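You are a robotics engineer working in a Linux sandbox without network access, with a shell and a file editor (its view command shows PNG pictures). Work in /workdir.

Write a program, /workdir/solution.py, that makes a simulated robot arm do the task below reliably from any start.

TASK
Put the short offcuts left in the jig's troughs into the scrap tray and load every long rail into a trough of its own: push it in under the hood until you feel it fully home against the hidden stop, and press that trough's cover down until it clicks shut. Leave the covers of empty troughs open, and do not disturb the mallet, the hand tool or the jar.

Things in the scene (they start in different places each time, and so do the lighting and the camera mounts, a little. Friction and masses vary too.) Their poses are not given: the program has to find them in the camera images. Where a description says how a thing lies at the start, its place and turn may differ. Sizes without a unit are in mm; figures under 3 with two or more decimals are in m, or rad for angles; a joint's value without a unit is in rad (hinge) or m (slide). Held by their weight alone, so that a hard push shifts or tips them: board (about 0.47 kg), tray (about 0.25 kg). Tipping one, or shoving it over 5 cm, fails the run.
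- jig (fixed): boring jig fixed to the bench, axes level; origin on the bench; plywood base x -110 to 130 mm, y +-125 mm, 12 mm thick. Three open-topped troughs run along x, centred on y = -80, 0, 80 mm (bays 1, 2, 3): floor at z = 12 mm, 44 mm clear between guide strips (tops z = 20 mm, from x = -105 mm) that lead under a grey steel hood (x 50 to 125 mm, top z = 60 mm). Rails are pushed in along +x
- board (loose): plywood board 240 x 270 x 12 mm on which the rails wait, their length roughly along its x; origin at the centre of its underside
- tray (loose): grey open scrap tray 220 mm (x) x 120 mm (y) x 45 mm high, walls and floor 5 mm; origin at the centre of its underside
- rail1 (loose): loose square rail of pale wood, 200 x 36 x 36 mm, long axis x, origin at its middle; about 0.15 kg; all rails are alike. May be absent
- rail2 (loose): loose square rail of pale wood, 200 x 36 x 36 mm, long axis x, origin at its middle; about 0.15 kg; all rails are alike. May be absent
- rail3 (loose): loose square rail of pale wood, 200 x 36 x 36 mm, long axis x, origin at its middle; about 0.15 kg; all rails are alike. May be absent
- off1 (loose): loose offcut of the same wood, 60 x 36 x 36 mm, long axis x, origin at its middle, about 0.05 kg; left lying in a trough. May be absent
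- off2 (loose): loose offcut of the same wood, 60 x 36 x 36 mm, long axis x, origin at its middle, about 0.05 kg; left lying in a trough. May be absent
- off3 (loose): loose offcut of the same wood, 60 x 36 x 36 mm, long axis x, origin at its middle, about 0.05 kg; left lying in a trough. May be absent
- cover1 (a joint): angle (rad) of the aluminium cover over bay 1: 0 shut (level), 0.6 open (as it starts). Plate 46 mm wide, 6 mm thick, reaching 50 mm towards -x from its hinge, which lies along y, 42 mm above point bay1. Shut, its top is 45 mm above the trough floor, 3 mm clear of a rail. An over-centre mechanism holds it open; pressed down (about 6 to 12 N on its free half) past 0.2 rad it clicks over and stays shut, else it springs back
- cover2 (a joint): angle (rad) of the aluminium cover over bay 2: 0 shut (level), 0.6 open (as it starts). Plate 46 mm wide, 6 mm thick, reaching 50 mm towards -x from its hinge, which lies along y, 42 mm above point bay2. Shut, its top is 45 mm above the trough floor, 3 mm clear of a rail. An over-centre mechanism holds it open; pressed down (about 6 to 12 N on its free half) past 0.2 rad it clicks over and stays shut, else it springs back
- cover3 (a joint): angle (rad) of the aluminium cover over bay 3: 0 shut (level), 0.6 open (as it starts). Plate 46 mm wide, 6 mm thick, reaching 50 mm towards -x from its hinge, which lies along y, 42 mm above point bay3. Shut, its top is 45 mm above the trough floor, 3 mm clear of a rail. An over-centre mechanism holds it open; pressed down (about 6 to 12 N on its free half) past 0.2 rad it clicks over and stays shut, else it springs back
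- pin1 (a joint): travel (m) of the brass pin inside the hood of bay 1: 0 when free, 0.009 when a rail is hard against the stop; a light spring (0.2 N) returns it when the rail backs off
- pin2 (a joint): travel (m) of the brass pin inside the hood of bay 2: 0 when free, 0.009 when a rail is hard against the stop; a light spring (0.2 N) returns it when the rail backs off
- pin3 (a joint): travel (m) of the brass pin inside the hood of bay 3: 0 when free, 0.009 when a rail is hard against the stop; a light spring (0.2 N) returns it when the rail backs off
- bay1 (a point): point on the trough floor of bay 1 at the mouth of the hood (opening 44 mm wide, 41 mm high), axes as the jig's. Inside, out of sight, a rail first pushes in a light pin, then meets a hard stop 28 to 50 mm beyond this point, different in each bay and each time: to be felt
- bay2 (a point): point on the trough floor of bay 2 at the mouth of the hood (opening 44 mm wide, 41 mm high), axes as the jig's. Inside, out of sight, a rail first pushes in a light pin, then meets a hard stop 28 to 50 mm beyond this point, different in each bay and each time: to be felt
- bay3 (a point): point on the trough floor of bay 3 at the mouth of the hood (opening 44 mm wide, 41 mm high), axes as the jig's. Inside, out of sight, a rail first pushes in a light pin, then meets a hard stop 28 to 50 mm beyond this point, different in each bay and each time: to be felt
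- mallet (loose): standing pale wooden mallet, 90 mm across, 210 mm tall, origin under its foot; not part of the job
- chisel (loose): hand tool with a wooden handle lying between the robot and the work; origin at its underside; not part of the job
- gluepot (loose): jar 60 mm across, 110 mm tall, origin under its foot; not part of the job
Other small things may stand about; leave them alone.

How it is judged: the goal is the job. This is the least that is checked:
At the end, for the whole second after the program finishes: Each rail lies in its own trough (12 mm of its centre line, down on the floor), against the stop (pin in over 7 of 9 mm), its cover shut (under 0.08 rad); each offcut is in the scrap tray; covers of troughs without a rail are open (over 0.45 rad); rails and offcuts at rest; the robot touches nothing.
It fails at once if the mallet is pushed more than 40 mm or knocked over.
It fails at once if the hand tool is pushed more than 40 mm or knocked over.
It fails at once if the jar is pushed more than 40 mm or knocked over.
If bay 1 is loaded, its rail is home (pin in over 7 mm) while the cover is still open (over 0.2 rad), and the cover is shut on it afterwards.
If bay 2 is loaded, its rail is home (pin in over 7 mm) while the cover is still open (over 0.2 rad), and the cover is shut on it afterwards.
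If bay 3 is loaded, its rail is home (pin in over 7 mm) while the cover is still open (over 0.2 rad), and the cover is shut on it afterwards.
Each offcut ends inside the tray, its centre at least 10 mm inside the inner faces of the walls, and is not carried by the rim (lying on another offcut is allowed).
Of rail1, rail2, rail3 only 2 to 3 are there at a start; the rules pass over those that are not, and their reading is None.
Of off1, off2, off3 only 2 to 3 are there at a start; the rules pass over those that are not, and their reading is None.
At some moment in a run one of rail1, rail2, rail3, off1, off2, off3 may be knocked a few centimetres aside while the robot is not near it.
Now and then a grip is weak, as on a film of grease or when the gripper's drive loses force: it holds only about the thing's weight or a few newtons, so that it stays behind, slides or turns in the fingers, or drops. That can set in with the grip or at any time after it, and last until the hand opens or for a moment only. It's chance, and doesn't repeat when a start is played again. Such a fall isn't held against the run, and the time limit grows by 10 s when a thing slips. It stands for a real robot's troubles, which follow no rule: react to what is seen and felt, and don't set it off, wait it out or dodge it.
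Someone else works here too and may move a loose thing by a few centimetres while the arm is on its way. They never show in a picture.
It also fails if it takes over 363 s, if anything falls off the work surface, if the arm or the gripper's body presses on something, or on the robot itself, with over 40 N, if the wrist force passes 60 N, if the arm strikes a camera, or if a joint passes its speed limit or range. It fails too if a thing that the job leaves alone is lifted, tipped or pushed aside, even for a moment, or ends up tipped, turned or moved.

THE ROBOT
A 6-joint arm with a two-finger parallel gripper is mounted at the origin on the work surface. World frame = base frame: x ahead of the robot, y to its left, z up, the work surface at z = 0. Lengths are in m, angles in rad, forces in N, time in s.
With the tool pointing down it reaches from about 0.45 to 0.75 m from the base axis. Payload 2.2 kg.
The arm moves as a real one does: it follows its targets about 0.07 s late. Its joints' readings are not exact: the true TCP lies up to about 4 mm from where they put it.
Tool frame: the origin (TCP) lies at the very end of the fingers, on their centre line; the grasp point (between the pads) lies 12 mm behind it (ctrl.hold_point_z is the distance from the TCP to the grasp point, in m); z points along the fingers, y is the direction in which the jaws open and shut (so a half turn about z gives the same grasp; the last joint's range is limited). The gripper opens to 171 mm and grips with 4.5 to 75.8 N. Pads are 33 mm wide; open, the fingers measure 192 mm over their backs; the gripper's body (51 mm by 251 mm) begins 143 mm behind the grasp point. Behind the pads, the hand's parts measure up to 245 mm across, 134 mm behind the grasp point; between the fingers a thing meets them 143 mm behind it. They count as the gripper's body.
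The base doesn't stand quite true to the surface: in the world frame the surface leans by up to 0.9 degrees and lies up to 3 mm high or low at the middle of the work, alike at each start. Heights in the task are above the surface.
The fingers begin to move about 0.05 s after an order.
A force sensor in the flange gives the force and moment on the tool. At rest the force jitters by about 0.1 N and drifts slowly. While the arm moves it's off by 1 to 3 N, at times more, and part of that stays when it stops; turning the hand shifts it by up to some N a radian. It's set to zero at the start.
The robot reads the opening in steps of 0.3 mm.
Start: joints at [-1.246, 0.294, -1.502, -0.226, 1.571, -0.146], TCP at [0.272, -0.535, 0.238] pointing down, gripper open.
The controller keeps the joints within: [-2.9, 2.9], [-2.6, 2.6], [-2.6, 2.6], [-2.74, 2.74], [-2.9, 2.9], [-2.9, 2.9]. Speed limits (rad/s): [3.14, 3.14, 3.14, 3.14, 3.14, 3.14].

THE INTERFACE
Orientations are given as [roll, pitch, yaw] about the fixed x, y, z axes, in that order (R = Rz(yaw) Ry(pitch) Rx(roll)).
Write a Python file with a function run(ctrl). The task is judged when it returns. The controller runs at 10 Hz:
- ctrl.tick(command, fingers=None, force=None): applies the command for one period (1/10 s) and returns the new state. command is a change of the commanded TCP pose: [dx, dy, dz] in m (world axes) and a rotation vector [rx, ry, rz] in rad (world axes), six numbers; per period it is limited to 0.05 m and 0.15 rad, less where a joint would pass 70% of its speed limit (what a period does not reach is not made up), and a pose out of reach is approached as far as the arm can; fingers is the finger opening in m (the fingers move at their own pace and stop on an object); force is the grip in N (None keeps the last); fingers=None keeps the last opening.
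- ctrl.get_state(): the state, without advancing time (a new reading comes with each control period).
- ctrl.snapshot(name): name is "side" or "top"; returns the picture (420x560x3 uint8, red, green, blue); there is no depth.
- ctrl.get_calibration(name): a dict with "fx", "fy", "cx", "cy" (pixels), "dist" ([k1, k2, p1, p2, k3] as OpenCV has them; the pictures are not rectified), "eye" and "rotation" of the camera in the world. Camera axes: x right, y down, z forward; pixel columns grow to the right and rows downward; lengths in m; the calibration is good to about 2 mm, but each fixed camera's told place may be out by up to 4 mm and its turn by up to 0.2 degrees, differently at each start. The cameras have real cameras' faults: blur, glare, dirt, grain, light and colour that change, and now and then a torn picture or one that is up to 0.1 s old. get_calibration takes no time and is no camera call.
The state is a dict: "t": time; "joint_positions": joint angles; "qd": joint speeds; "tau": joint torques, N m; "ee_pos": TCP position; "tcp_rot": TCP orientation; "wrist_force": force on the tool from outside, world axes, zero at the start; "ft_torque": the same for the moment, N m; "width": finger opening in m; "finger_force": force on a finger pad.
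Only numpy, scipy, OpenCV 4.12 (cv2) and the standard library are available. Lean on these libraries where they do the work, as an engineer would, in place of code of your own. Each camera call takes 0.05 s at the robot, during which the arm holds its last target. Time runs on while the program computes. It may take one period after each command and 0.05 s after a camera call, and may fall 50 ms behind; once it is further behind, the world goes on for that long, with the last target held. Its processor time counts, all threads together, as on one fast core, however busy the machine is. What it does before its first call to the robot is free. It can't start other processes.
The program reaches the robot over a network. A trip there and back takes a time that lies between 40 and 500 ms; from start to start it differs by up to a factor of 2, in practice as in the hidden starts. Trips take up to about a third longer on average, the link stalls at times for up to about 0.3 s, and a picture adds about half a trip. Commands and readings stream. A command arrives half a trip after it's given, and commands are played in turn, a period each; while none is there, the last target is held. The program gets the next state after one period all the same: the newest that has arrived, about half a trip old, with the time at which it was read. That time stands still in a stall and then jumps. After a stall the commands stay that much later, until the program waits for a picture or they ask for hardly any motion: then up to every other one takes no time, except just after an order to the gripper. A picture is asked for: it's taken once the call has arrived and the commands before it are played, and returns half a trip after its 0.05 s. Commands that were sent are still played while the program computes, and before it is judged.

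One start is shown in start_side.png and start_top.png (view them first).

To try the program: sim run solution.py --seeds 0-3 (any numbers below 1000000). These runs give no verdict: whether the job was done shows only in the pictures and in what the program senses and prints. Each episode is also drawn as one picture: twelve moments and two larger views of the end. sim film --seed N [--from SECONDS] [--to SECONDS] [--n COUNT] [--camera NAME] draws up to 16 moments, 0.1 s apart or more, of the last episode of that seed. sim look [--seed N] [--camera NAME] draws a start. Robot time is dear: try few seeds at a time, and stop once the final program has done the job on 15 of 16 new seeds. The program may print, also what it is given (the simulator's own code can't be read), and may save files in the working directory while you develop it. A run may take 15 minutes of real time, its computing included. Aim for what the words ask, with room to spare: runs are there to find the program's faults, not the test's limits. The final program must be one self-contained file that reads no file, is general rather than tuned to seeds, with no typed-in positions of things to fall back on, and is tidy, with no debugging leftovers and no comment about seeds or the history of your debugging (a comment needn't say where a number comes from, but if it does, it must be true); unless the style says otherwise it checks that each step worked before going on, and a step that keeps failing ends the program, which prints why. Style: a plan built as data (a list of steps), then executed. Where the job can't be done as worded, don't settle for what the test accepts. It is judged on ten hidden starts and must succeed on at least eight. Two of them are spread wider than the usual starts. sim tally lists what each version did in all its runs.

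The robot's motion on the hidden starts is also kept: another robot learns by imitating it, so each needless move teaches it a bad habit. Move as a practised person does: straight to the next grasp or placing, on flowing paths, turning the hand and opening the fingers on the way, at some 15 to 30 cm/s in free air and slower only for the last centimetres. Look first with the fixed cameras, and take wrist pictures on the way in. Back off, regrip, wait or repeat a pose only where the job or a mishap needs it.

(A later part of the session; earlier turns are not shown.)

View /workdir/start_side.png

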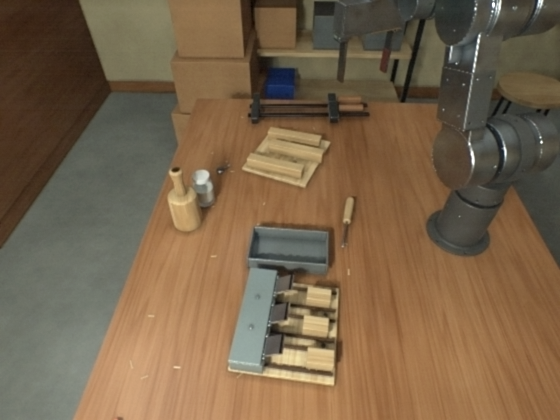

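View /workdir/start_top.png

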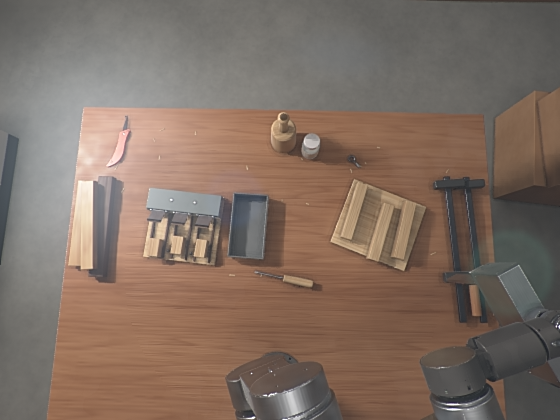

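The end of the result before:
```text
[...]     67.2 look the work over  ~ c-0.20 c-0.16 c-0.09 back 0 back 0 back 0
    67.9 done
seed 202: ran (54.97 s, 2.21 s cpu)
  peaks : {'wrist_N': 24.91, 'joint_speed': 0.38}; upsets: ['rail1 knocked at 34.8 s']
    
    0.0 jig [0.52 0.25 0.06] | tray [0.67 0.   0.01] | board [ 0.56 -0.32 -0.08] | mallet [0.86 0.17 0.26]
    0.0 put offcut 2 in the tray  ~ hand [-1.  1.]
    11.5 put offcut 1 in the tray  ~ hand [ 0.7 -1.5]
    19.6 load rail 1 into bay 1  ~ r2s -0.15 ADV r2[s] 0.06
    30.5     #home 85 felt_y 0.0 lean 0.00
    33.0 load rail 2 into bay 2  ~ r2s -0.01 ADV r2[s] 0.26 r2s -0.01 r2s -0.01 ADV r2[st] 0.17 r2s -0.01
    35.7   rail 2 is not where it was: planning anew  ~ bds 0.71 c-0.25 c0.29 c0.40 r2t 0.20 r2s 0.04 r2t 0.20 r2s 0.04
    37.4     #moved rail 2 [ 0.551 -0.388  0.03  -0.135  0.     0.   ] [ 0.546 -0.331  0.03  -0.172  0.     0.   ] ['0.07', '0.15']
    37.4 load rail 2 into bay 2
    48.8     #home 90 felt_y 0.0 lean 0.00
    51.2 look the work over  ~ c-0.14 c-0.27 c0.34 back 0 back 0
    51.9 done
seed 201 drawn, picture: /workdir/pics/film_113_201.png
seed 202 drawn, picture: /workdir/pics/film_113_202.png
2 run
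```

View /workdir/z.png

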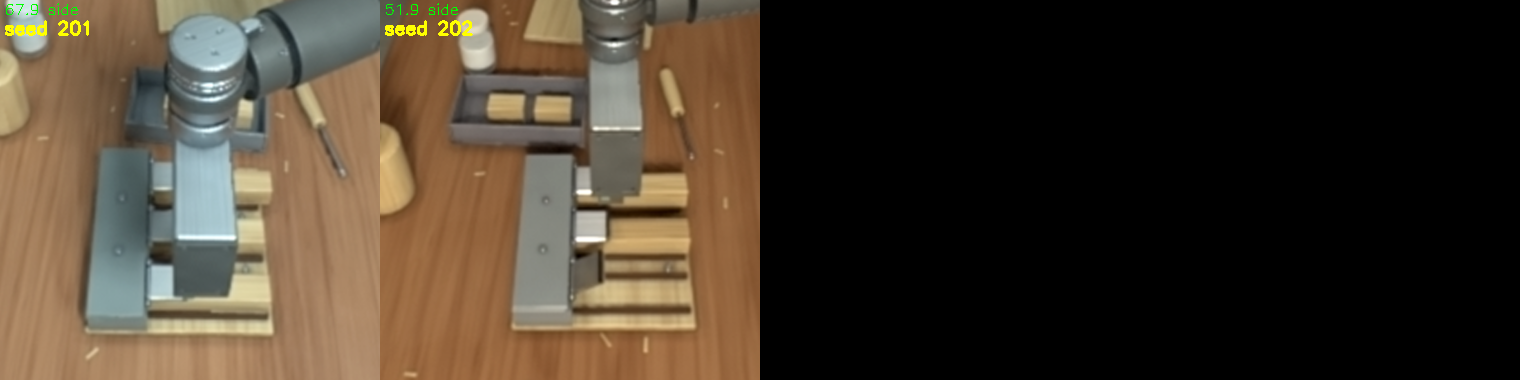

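```bash
cd /workdir && cat > val.sh <<'P'
#!/bin/bash
sim run solution.py --seeds $1 > v.log; cat v.log >> val.log
grep -v -e 'printed:' -e 'shut cover .$' -e drawn v.log | sed 's,(forces smoothed.*limit),,; s,of it while the program computed,cpu,'
python3 - <<'Q'
import re,cv2,numpy as np
T=[]
for s,f in re.findall(r'seed (\d+) drawn, picture: (\S+)',open('v.log').read()):
    I=cv2.imread(f)[675:]; J=np.hstack([I[100:380,120:500],I[110:390,700:1060]]); J=cv2.resize(J,None,fx=1.3,fy=1.3,interpolation=cv2.INTER_CUBIC); cv2.putText(J,s,(4,22),0,.8,(0,255,255),2); T.append(J)
T+=[0*T[0]]*(len(T)%2); cv2.imwrite('z.png',np.vstack([np.hstack(T[i:i+2]) for i in range(0,len(T),2)]))
Q
P
chmod +x val.sh; ./val.sh 300-305
```

View /workdir/z.png

```text
seed 300: ran (54.43 s, 1.69 s cpu)
  peaks : {'wrist_N': 23.02, 'joint_speed': 0.43}; upsets: ['tray was moved 15 mm at 7.4 s']
    put offcut 1 in the tray
      the tray has been moved: following it
    put offcut 3 in the tray
    put offcut 2 in the tray
    load rail 2 into bay 3
    load rail 1 into bay 2
    look the work over
    done
seed 301: ran (53.4 s, 1.75 s cpu)
  peaks : {'wrist_N': 19.89, 'joint_speed': 0.38}; upsets: ['tray was moved 23 mm at 7.4 s']
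    put offcut 1 in the tray
      the tray has been moved: following it
    put offcut 2 in the tray
    put offcut 3 in the tray
    load rail 1 into bay 3
    load rail 2 into bay 2
    look the work over
    done
seed 302: ran (75.56 s, 1.65 s cpu)
  peaks : {'wrist_N': 24.22, 'joint_speed': 0.33}; upsets: ['tray was moved 35 mm at 8.3 s']
    put offcut 1 in the tray
      the tray has been moved: following it
    put offcut 2 in the tray
    put offcut 3 in the tray
    load rail 2 into bay 3
    load rail 3 into bay 2
      it slipped out of the fingers: planning anew
    load rail 3 into bay 2
    load rail 1 into bay 1
    look the work over
    done
seed 303: ran (70.48 s, 1.57 s cpu)
  peaks : {'wrist_N': 22.67, 'joint_speed': 0.48}; upsets: ['off2 knocked at 56.9 s']
    put offcut 1 in the tray
    put offcut 2 in the tray
    put offcut 3 in the tray
    load rail 3 into bay 3
    load rail 2 into bay 2
    load rail 1 into bay 1
    look the work over
    done
seed 304: ran (53.21 s, 1.83 s cpu)
  peaks : {'wrist_N': 25.9, 'joint_speed': 0.45}
    put offcut 2 in the tray
    put offcut 3 in the tray
    put offcut 1 in the tray
    load rail 2 into bay 1
    load rail 1 into bay 2
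    look the work over
    done
seed 305: ran (63.24 s, 2.2 s cpu)
  peaks : {'wrist_N': 24.59, 'joint_speed': 0.34}; upsets: ['tray was moved 32 mm at 8.1 s', 'rail3 knocked at 18.7 s']
    put offcut 1 in the tray
      the tray has been moved: following it
    put offcut 2 in the tray
      it slipped out of the fingers: planning anew
    put offcut 2 in the tray
      a waiting piece seems to have been moved: finding it again
    put offcut 3 in the tray
    load rail 2 into bay 3
    load rail 1 into bay 2
    look the work over
    done
6 run
```

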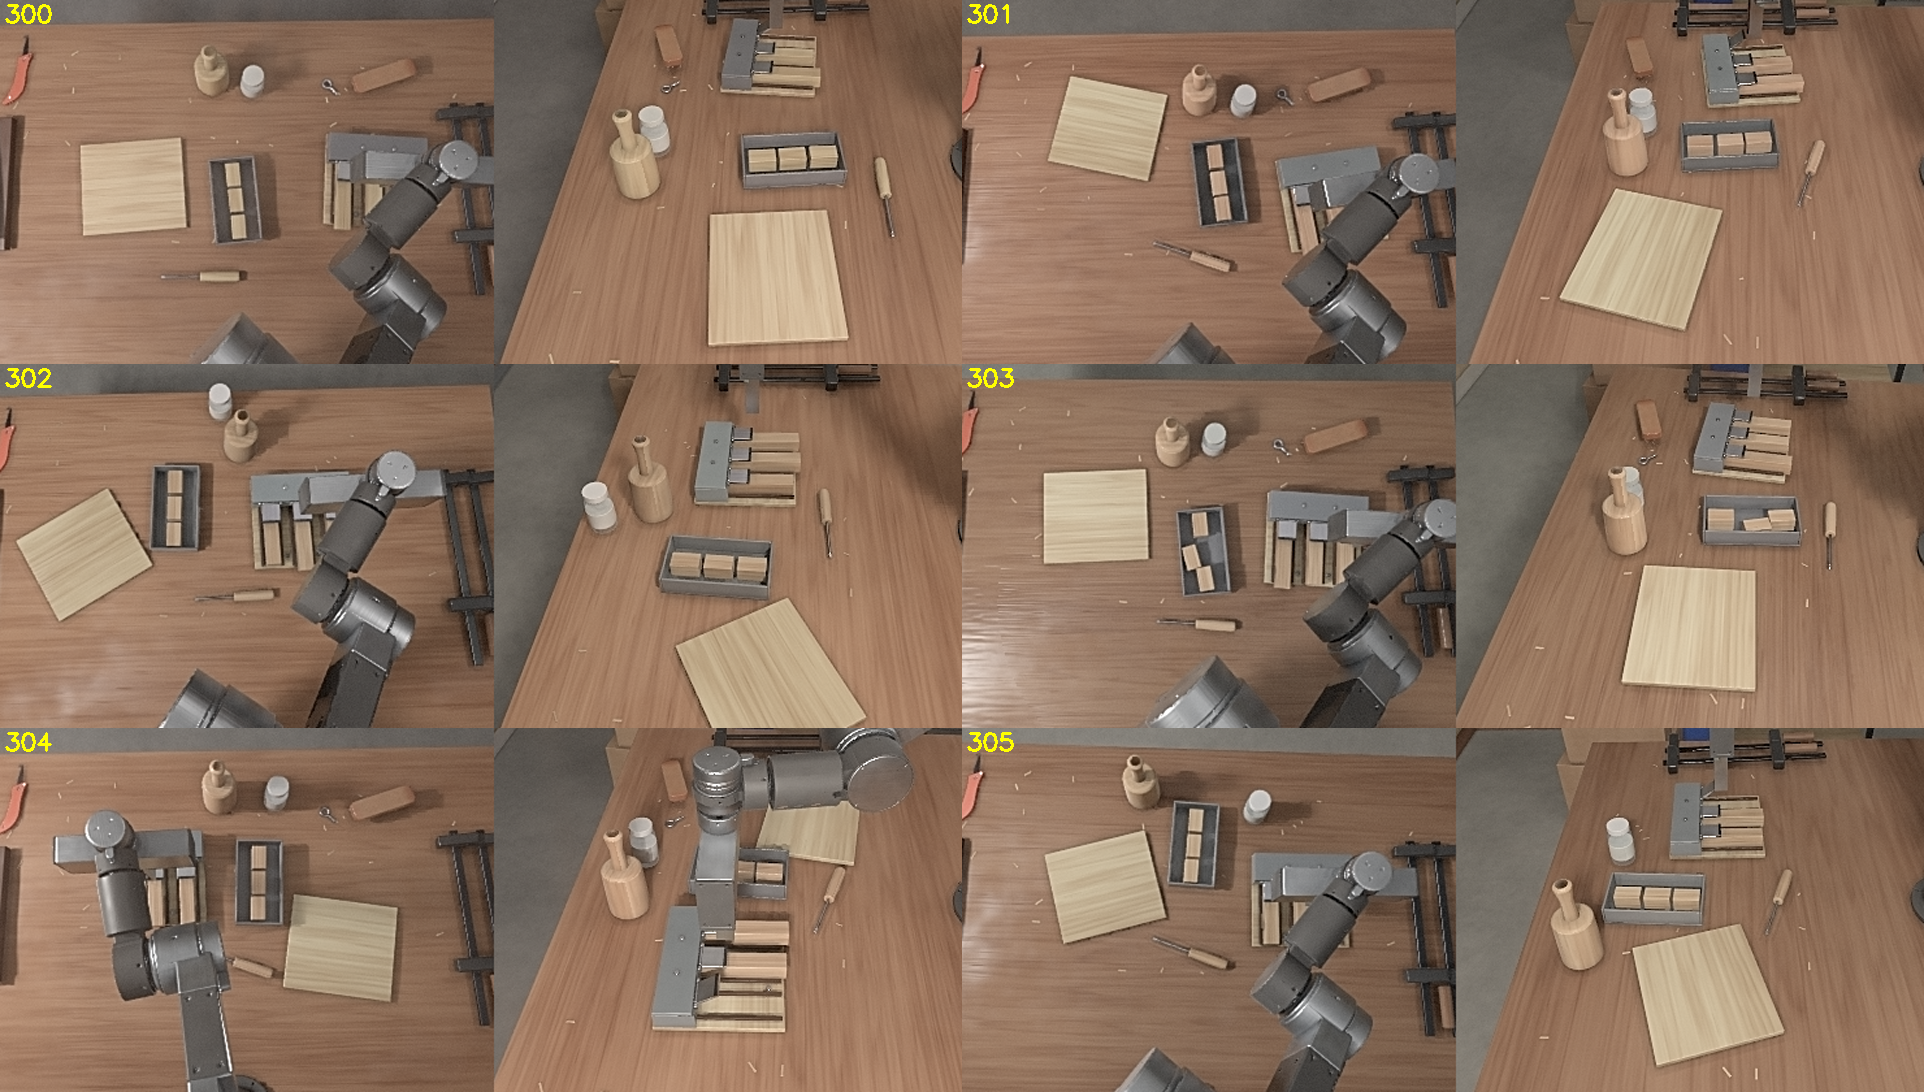

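```bash
cd /workdir && ./val.sh 306-310; sim tally | tail -2
```

View /workdir/z.png

```text
seed 306: ran (52.6 s, 1.8 s cpu)
  peaks : {'wrist_N': 21.43, 'joint_speed': 0.44}; upsets: ['tray was moved 31 mm at 12.0 s']
    put offcut 1 in the tray
      it slipped out of the fingers: planning anew
    put offcut 1 in the tray
      the tray has been moved: following it
    put offcut 2 in the tray
    load rail 1 into bay 3
    load rail 2 into bay 2
    look the work over
    done
seed 307: ran (47.63 s, 1.7 s cpu)
  peaks : {'wrist_N': 25.51, 'joint_speed': 0.44}
    put offcut 2 in the tray
    put offcut 1 in the tray
    load rail 2 into bay 1
    load rail 1 into bay 2
    look the work over
    done
seed 308: ran (64.44 s, 1.66 s cpu)
  peaks : {'wrist_N': 24.48, 'joint_speed': 0.41}; upsets: ['tray was moved 21 mm at 7.3 s', 'rail2 knocked at 50.6 s']
    put offcut 1 in the tray
      the tray has been moved: following it
    put offcut 2 in the tray
    load rail 2 into bay 3
    load rail 3 into bay 2
    load rail 1 into bay 1
    look the work over
      rail 3 has slid 12 mm back from its stop: planning anew
    push rail 3 home in bay 2
    look the work over
    done
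seed 309: ran (53.89 s, 1.72 s cpu)
  peaks : {'wrist_N': 24.31, 'joint_speed': 0.36}
    put offcut 1 in the tray
    put offcut 2 in the tray
    put offcut 3 in the tray
    load rail 1 into bay 1
    load rail 2 into bay 2
    look the work over
    done
seed 310: ran (72.51 s, 1.65 s cpu)
  peaks : {'wrist_N': 23.84, 'joint_speed': 0.42}
    put offcut 2 in the tray
    put offcut 3 in the tray
    put offcut 1 in the tray
      a waiting piece seems to have been moved: finding it again
    load rail 1 into bay 1
    load rail 2 into bay 2
    load rail 3 into bay 3
    look the work over
    done
5 run
version 19, dbg.py: 2 runs, on seeds 201-202; peak wrist force 25 N, highest fall 0 mm, largest shift of a thing to be left alone 0 mm
version 20, solution.py as it stands: 11 runs, on seeds 300-310; peak wrist force 26 N, highest fall 1 mm, largest shift of a thing to be left alone 0 mm
```

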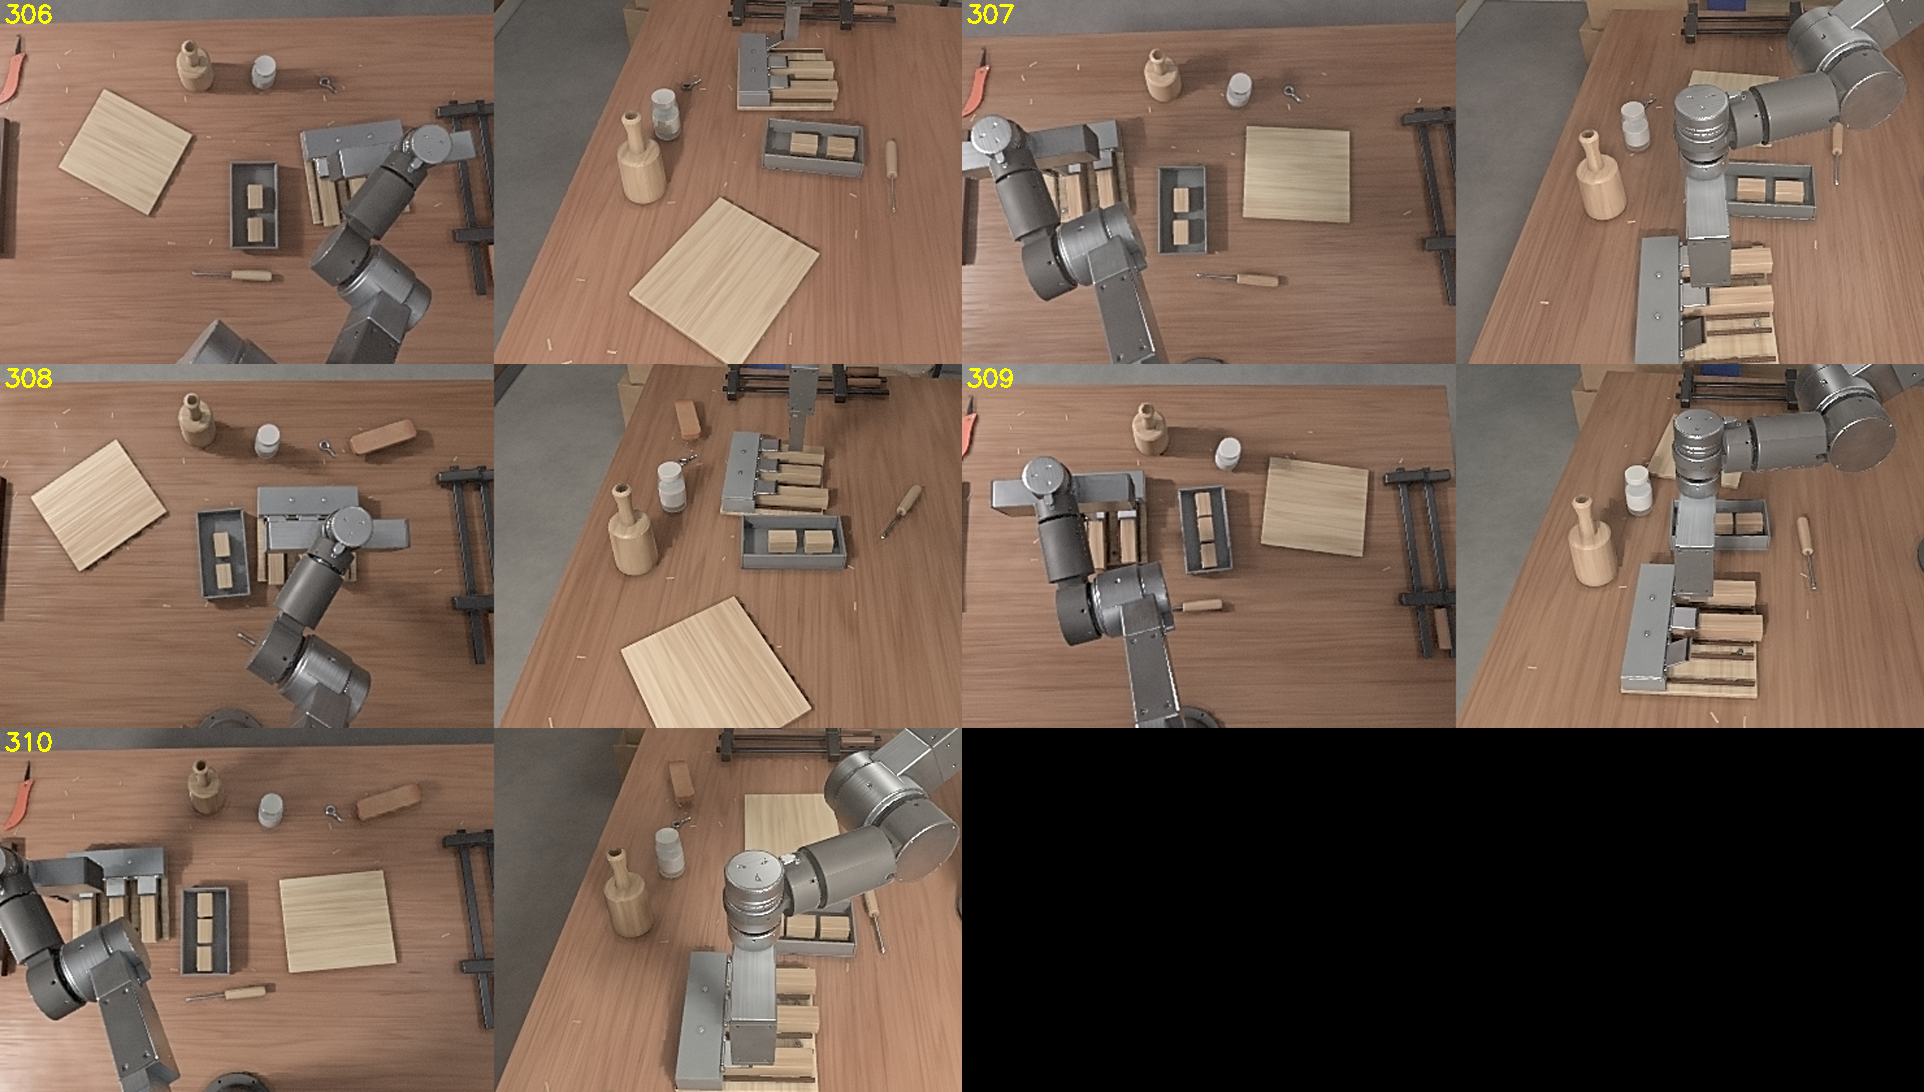

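```bash
cd /workdir && ./val.sh 311-315; sim tally | tail -1
```

View /workdir/z.png

```text
seed 311: ran (156.41 s, 1.52 s cpu)
  peaks : {'wrist_N': 21.89, 'joint_speed': 0.35}; upsets: ['rail2 knocked at 48.8 s']
    put offcut 1 in the tray
    put offcut 2 in the tray
    load rail 1 into bay 1
    load rail 3 into bay 2
    load rail 2 into bay 3
    look the work over
      rail 2 has slid 56 mm back from its stop: planning anew
    push rail 2 home in bay 3
      the rail is caught on its way in: feeling for the middle of the trough
      the rail is caught on its way in: feeling for the middle of the trough
      the rail is caught on its way in: feeling for the middle of the trough
      the rail has stopped short of home: planning anew
    push rail 2 home in bay 3
      the rail is caught on its way in: feeling for the middle of the trough
      the rail is caught on its way in: feeling for the middle of the trough
      the rail has stopped short of home: planning anew
    push rail 2 home in bay 3
      the rail is caught on its way in: feeling for the middle of the trough
      the rail is caught on its way in: feeling for the middle of the trough
      the rail has stopped short of home: planning anew
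    push rail 2 home in bay 3
      no stop felt: gripping the rail again further back
      the rail has stopped short of home: planning anew
    push rail 2 home in bay 3
      the rail is caught on its way in: feeling for the middle of the trough
    stopped: could not push rail 2 home in bay 3 in 5 attempts: the rail has stopped short of home
seed 312: ran (71.38 s, 4.53 s cpu)
  peaks : {'wrist_N': 20.58, 'joint_speed': 0.35}; upsets: ['tray was moved 31 mm at 18.0 s', 'rail3 knocked at 21.3 s']
    put offcut 2 in the tray
      it slipped out of the fingers: planning anew
    put offcut 2 in the tray
      the tray has been moved: following it
    put offcut 1 in the tray
      a waiting piece seems to have been moved: finding it again
    put offcut 3 in the tray
    load rail 1 into bay 1
    load rail 2 into bay 2
    look the work over
    done
seed 313: ran (51.61 s, 1.91 s cpu)
  peaks : {'wrist_N': 23.49, 'joint_speed': 0.42}; upsets: ['tray was moved 16 mm at 4.4 s']
    put offcut 2 in the tray
      the tray has been moved: following it
    put offcut 1 in the tray
    load rail 2 into bay 1
    load rail 1 into bay 2
    look the work over
    done
seed 314: ran (52.66 s, 1.69 s cpu)
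  peaks : {'wrist_N': 20.15, 'joint_speed': 0.46}; upsets: ['tray was moved 18 mm at 7.3 s', 'off1 knocked at 38.4 s']
    put offcut 1 in the tray
      the tray has been moved: following it
    put offcut 2 in the tray
    put offcut 3 in the tray
    load rail 1 into bay 3
    load rail 2 into bay 2
    look the work over
    done
seed 315: ran (53.92 s, 1.76 s cpu)
  peaks : {'wrist_N': 25.9, 'joint_speed': 0.29}
    put offcut 2 in the tray
    put offcut 1 in the tray
    load rail 2 into bay 1
      it slipped out of the fingers: planning anew
    load rail 2 into bay 1
    load rail 1 into bay 2
    look the work over
    done
5 run
version 20, solution.py as it stands: 16 runs, on seeds 300-315; peak wrist force 26 N, highest fall 1 mm, largest shift of a thing to be left alone 0 mm
```

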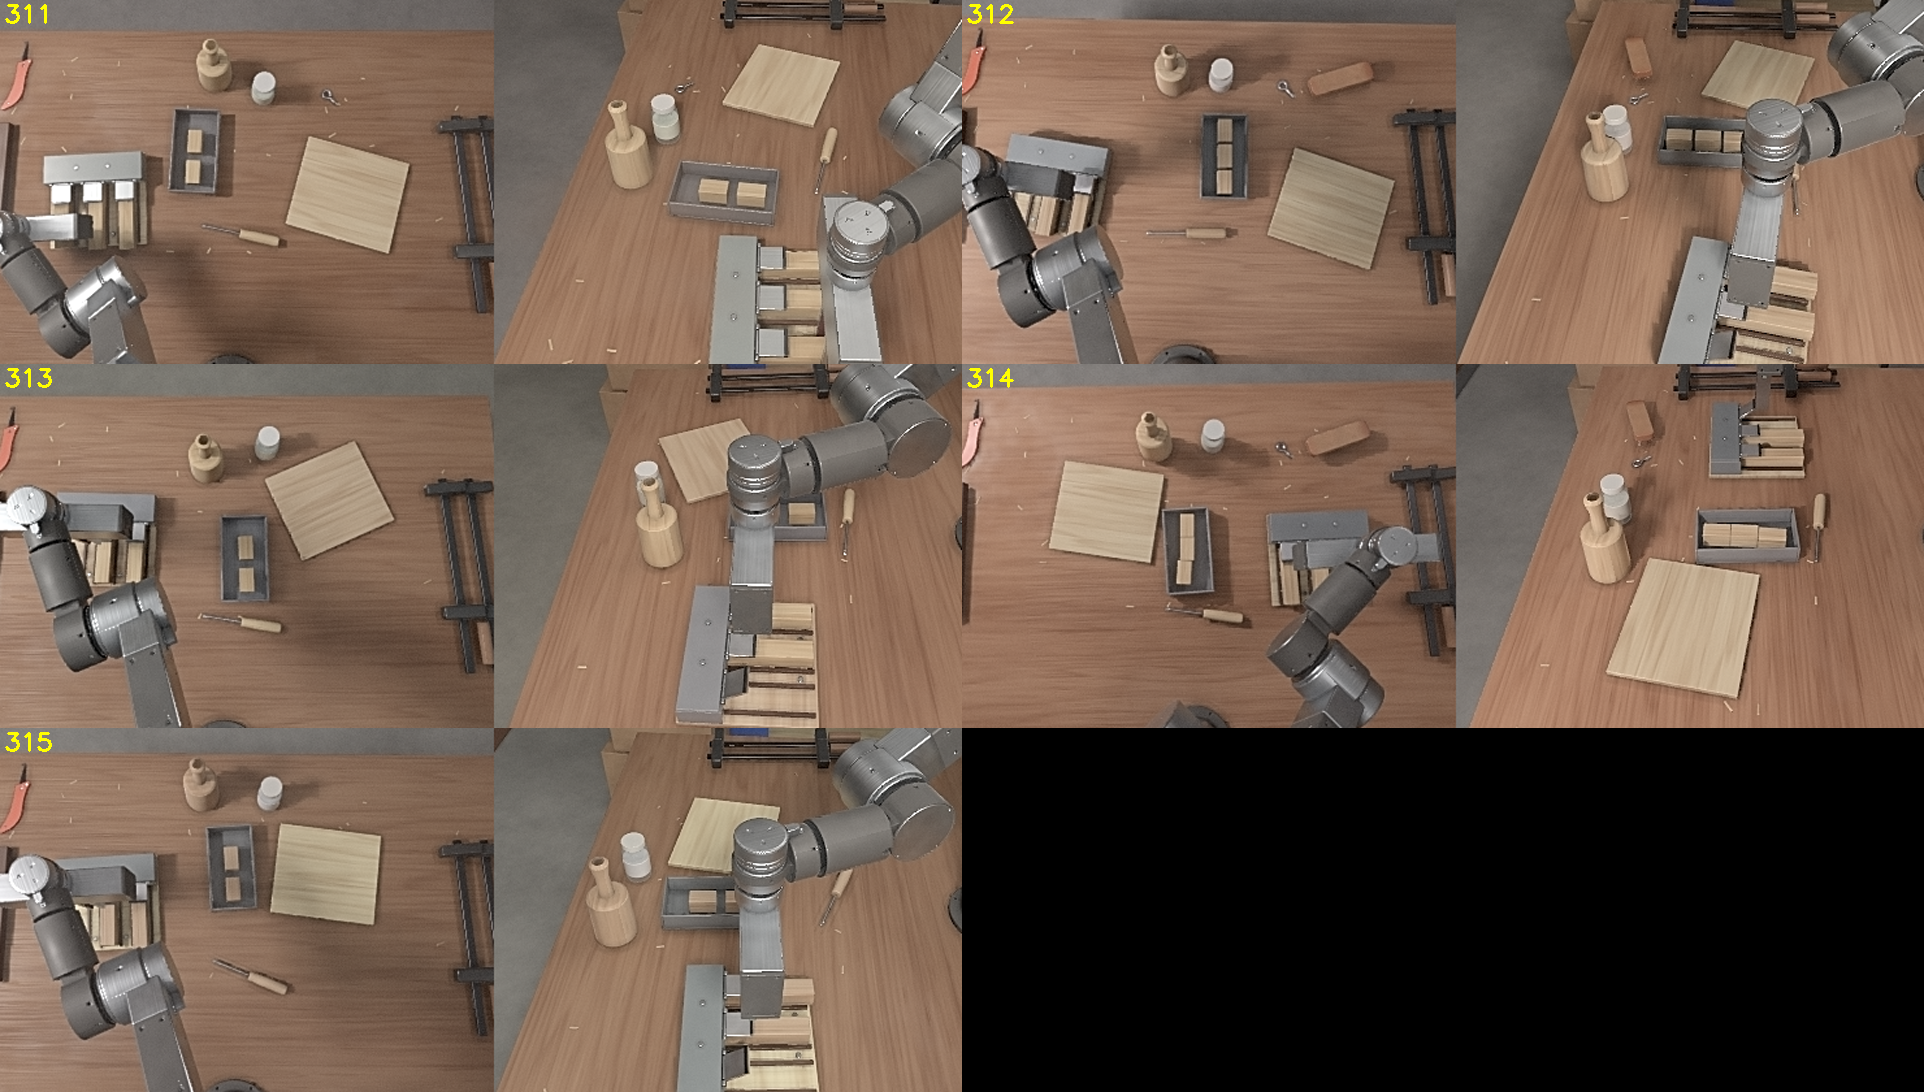

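```bash
cd /workdir && sim film --seed 311 --from 58 --to 72 --n 12 --camera side | tee f.log; cp $(grep -o '/workdir/pics/[^ ]*png' f.log | head -1) z.png; grep -n -i -E 'seed|debug|todo|open\(|pickle' solution.py; sim tally | tail -1
```

View /workdir/z.png

```text
picture: /workdir/pics/part_2_311.png
1584:    def reopen(self, step):
version 20, solution.py as it stands: 16 runs, on seeds 300-315; peak wrist force 26 N, highest fall 1 mm, largest shift of a thing to be left alone 0 mm
```

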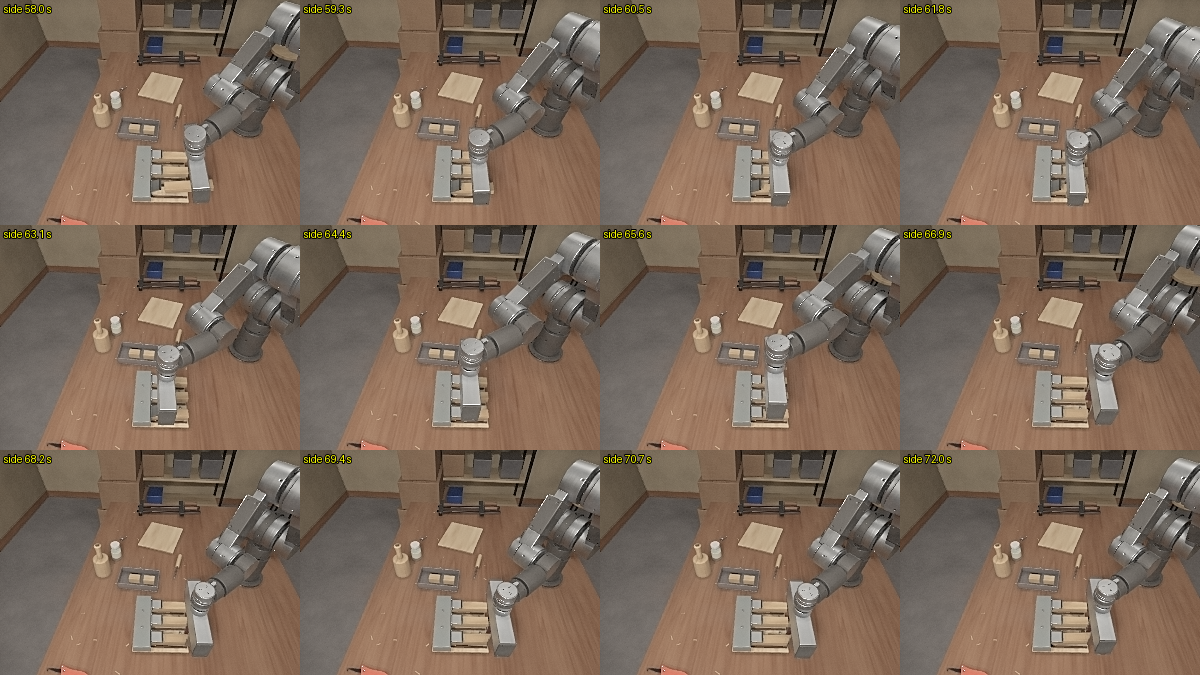

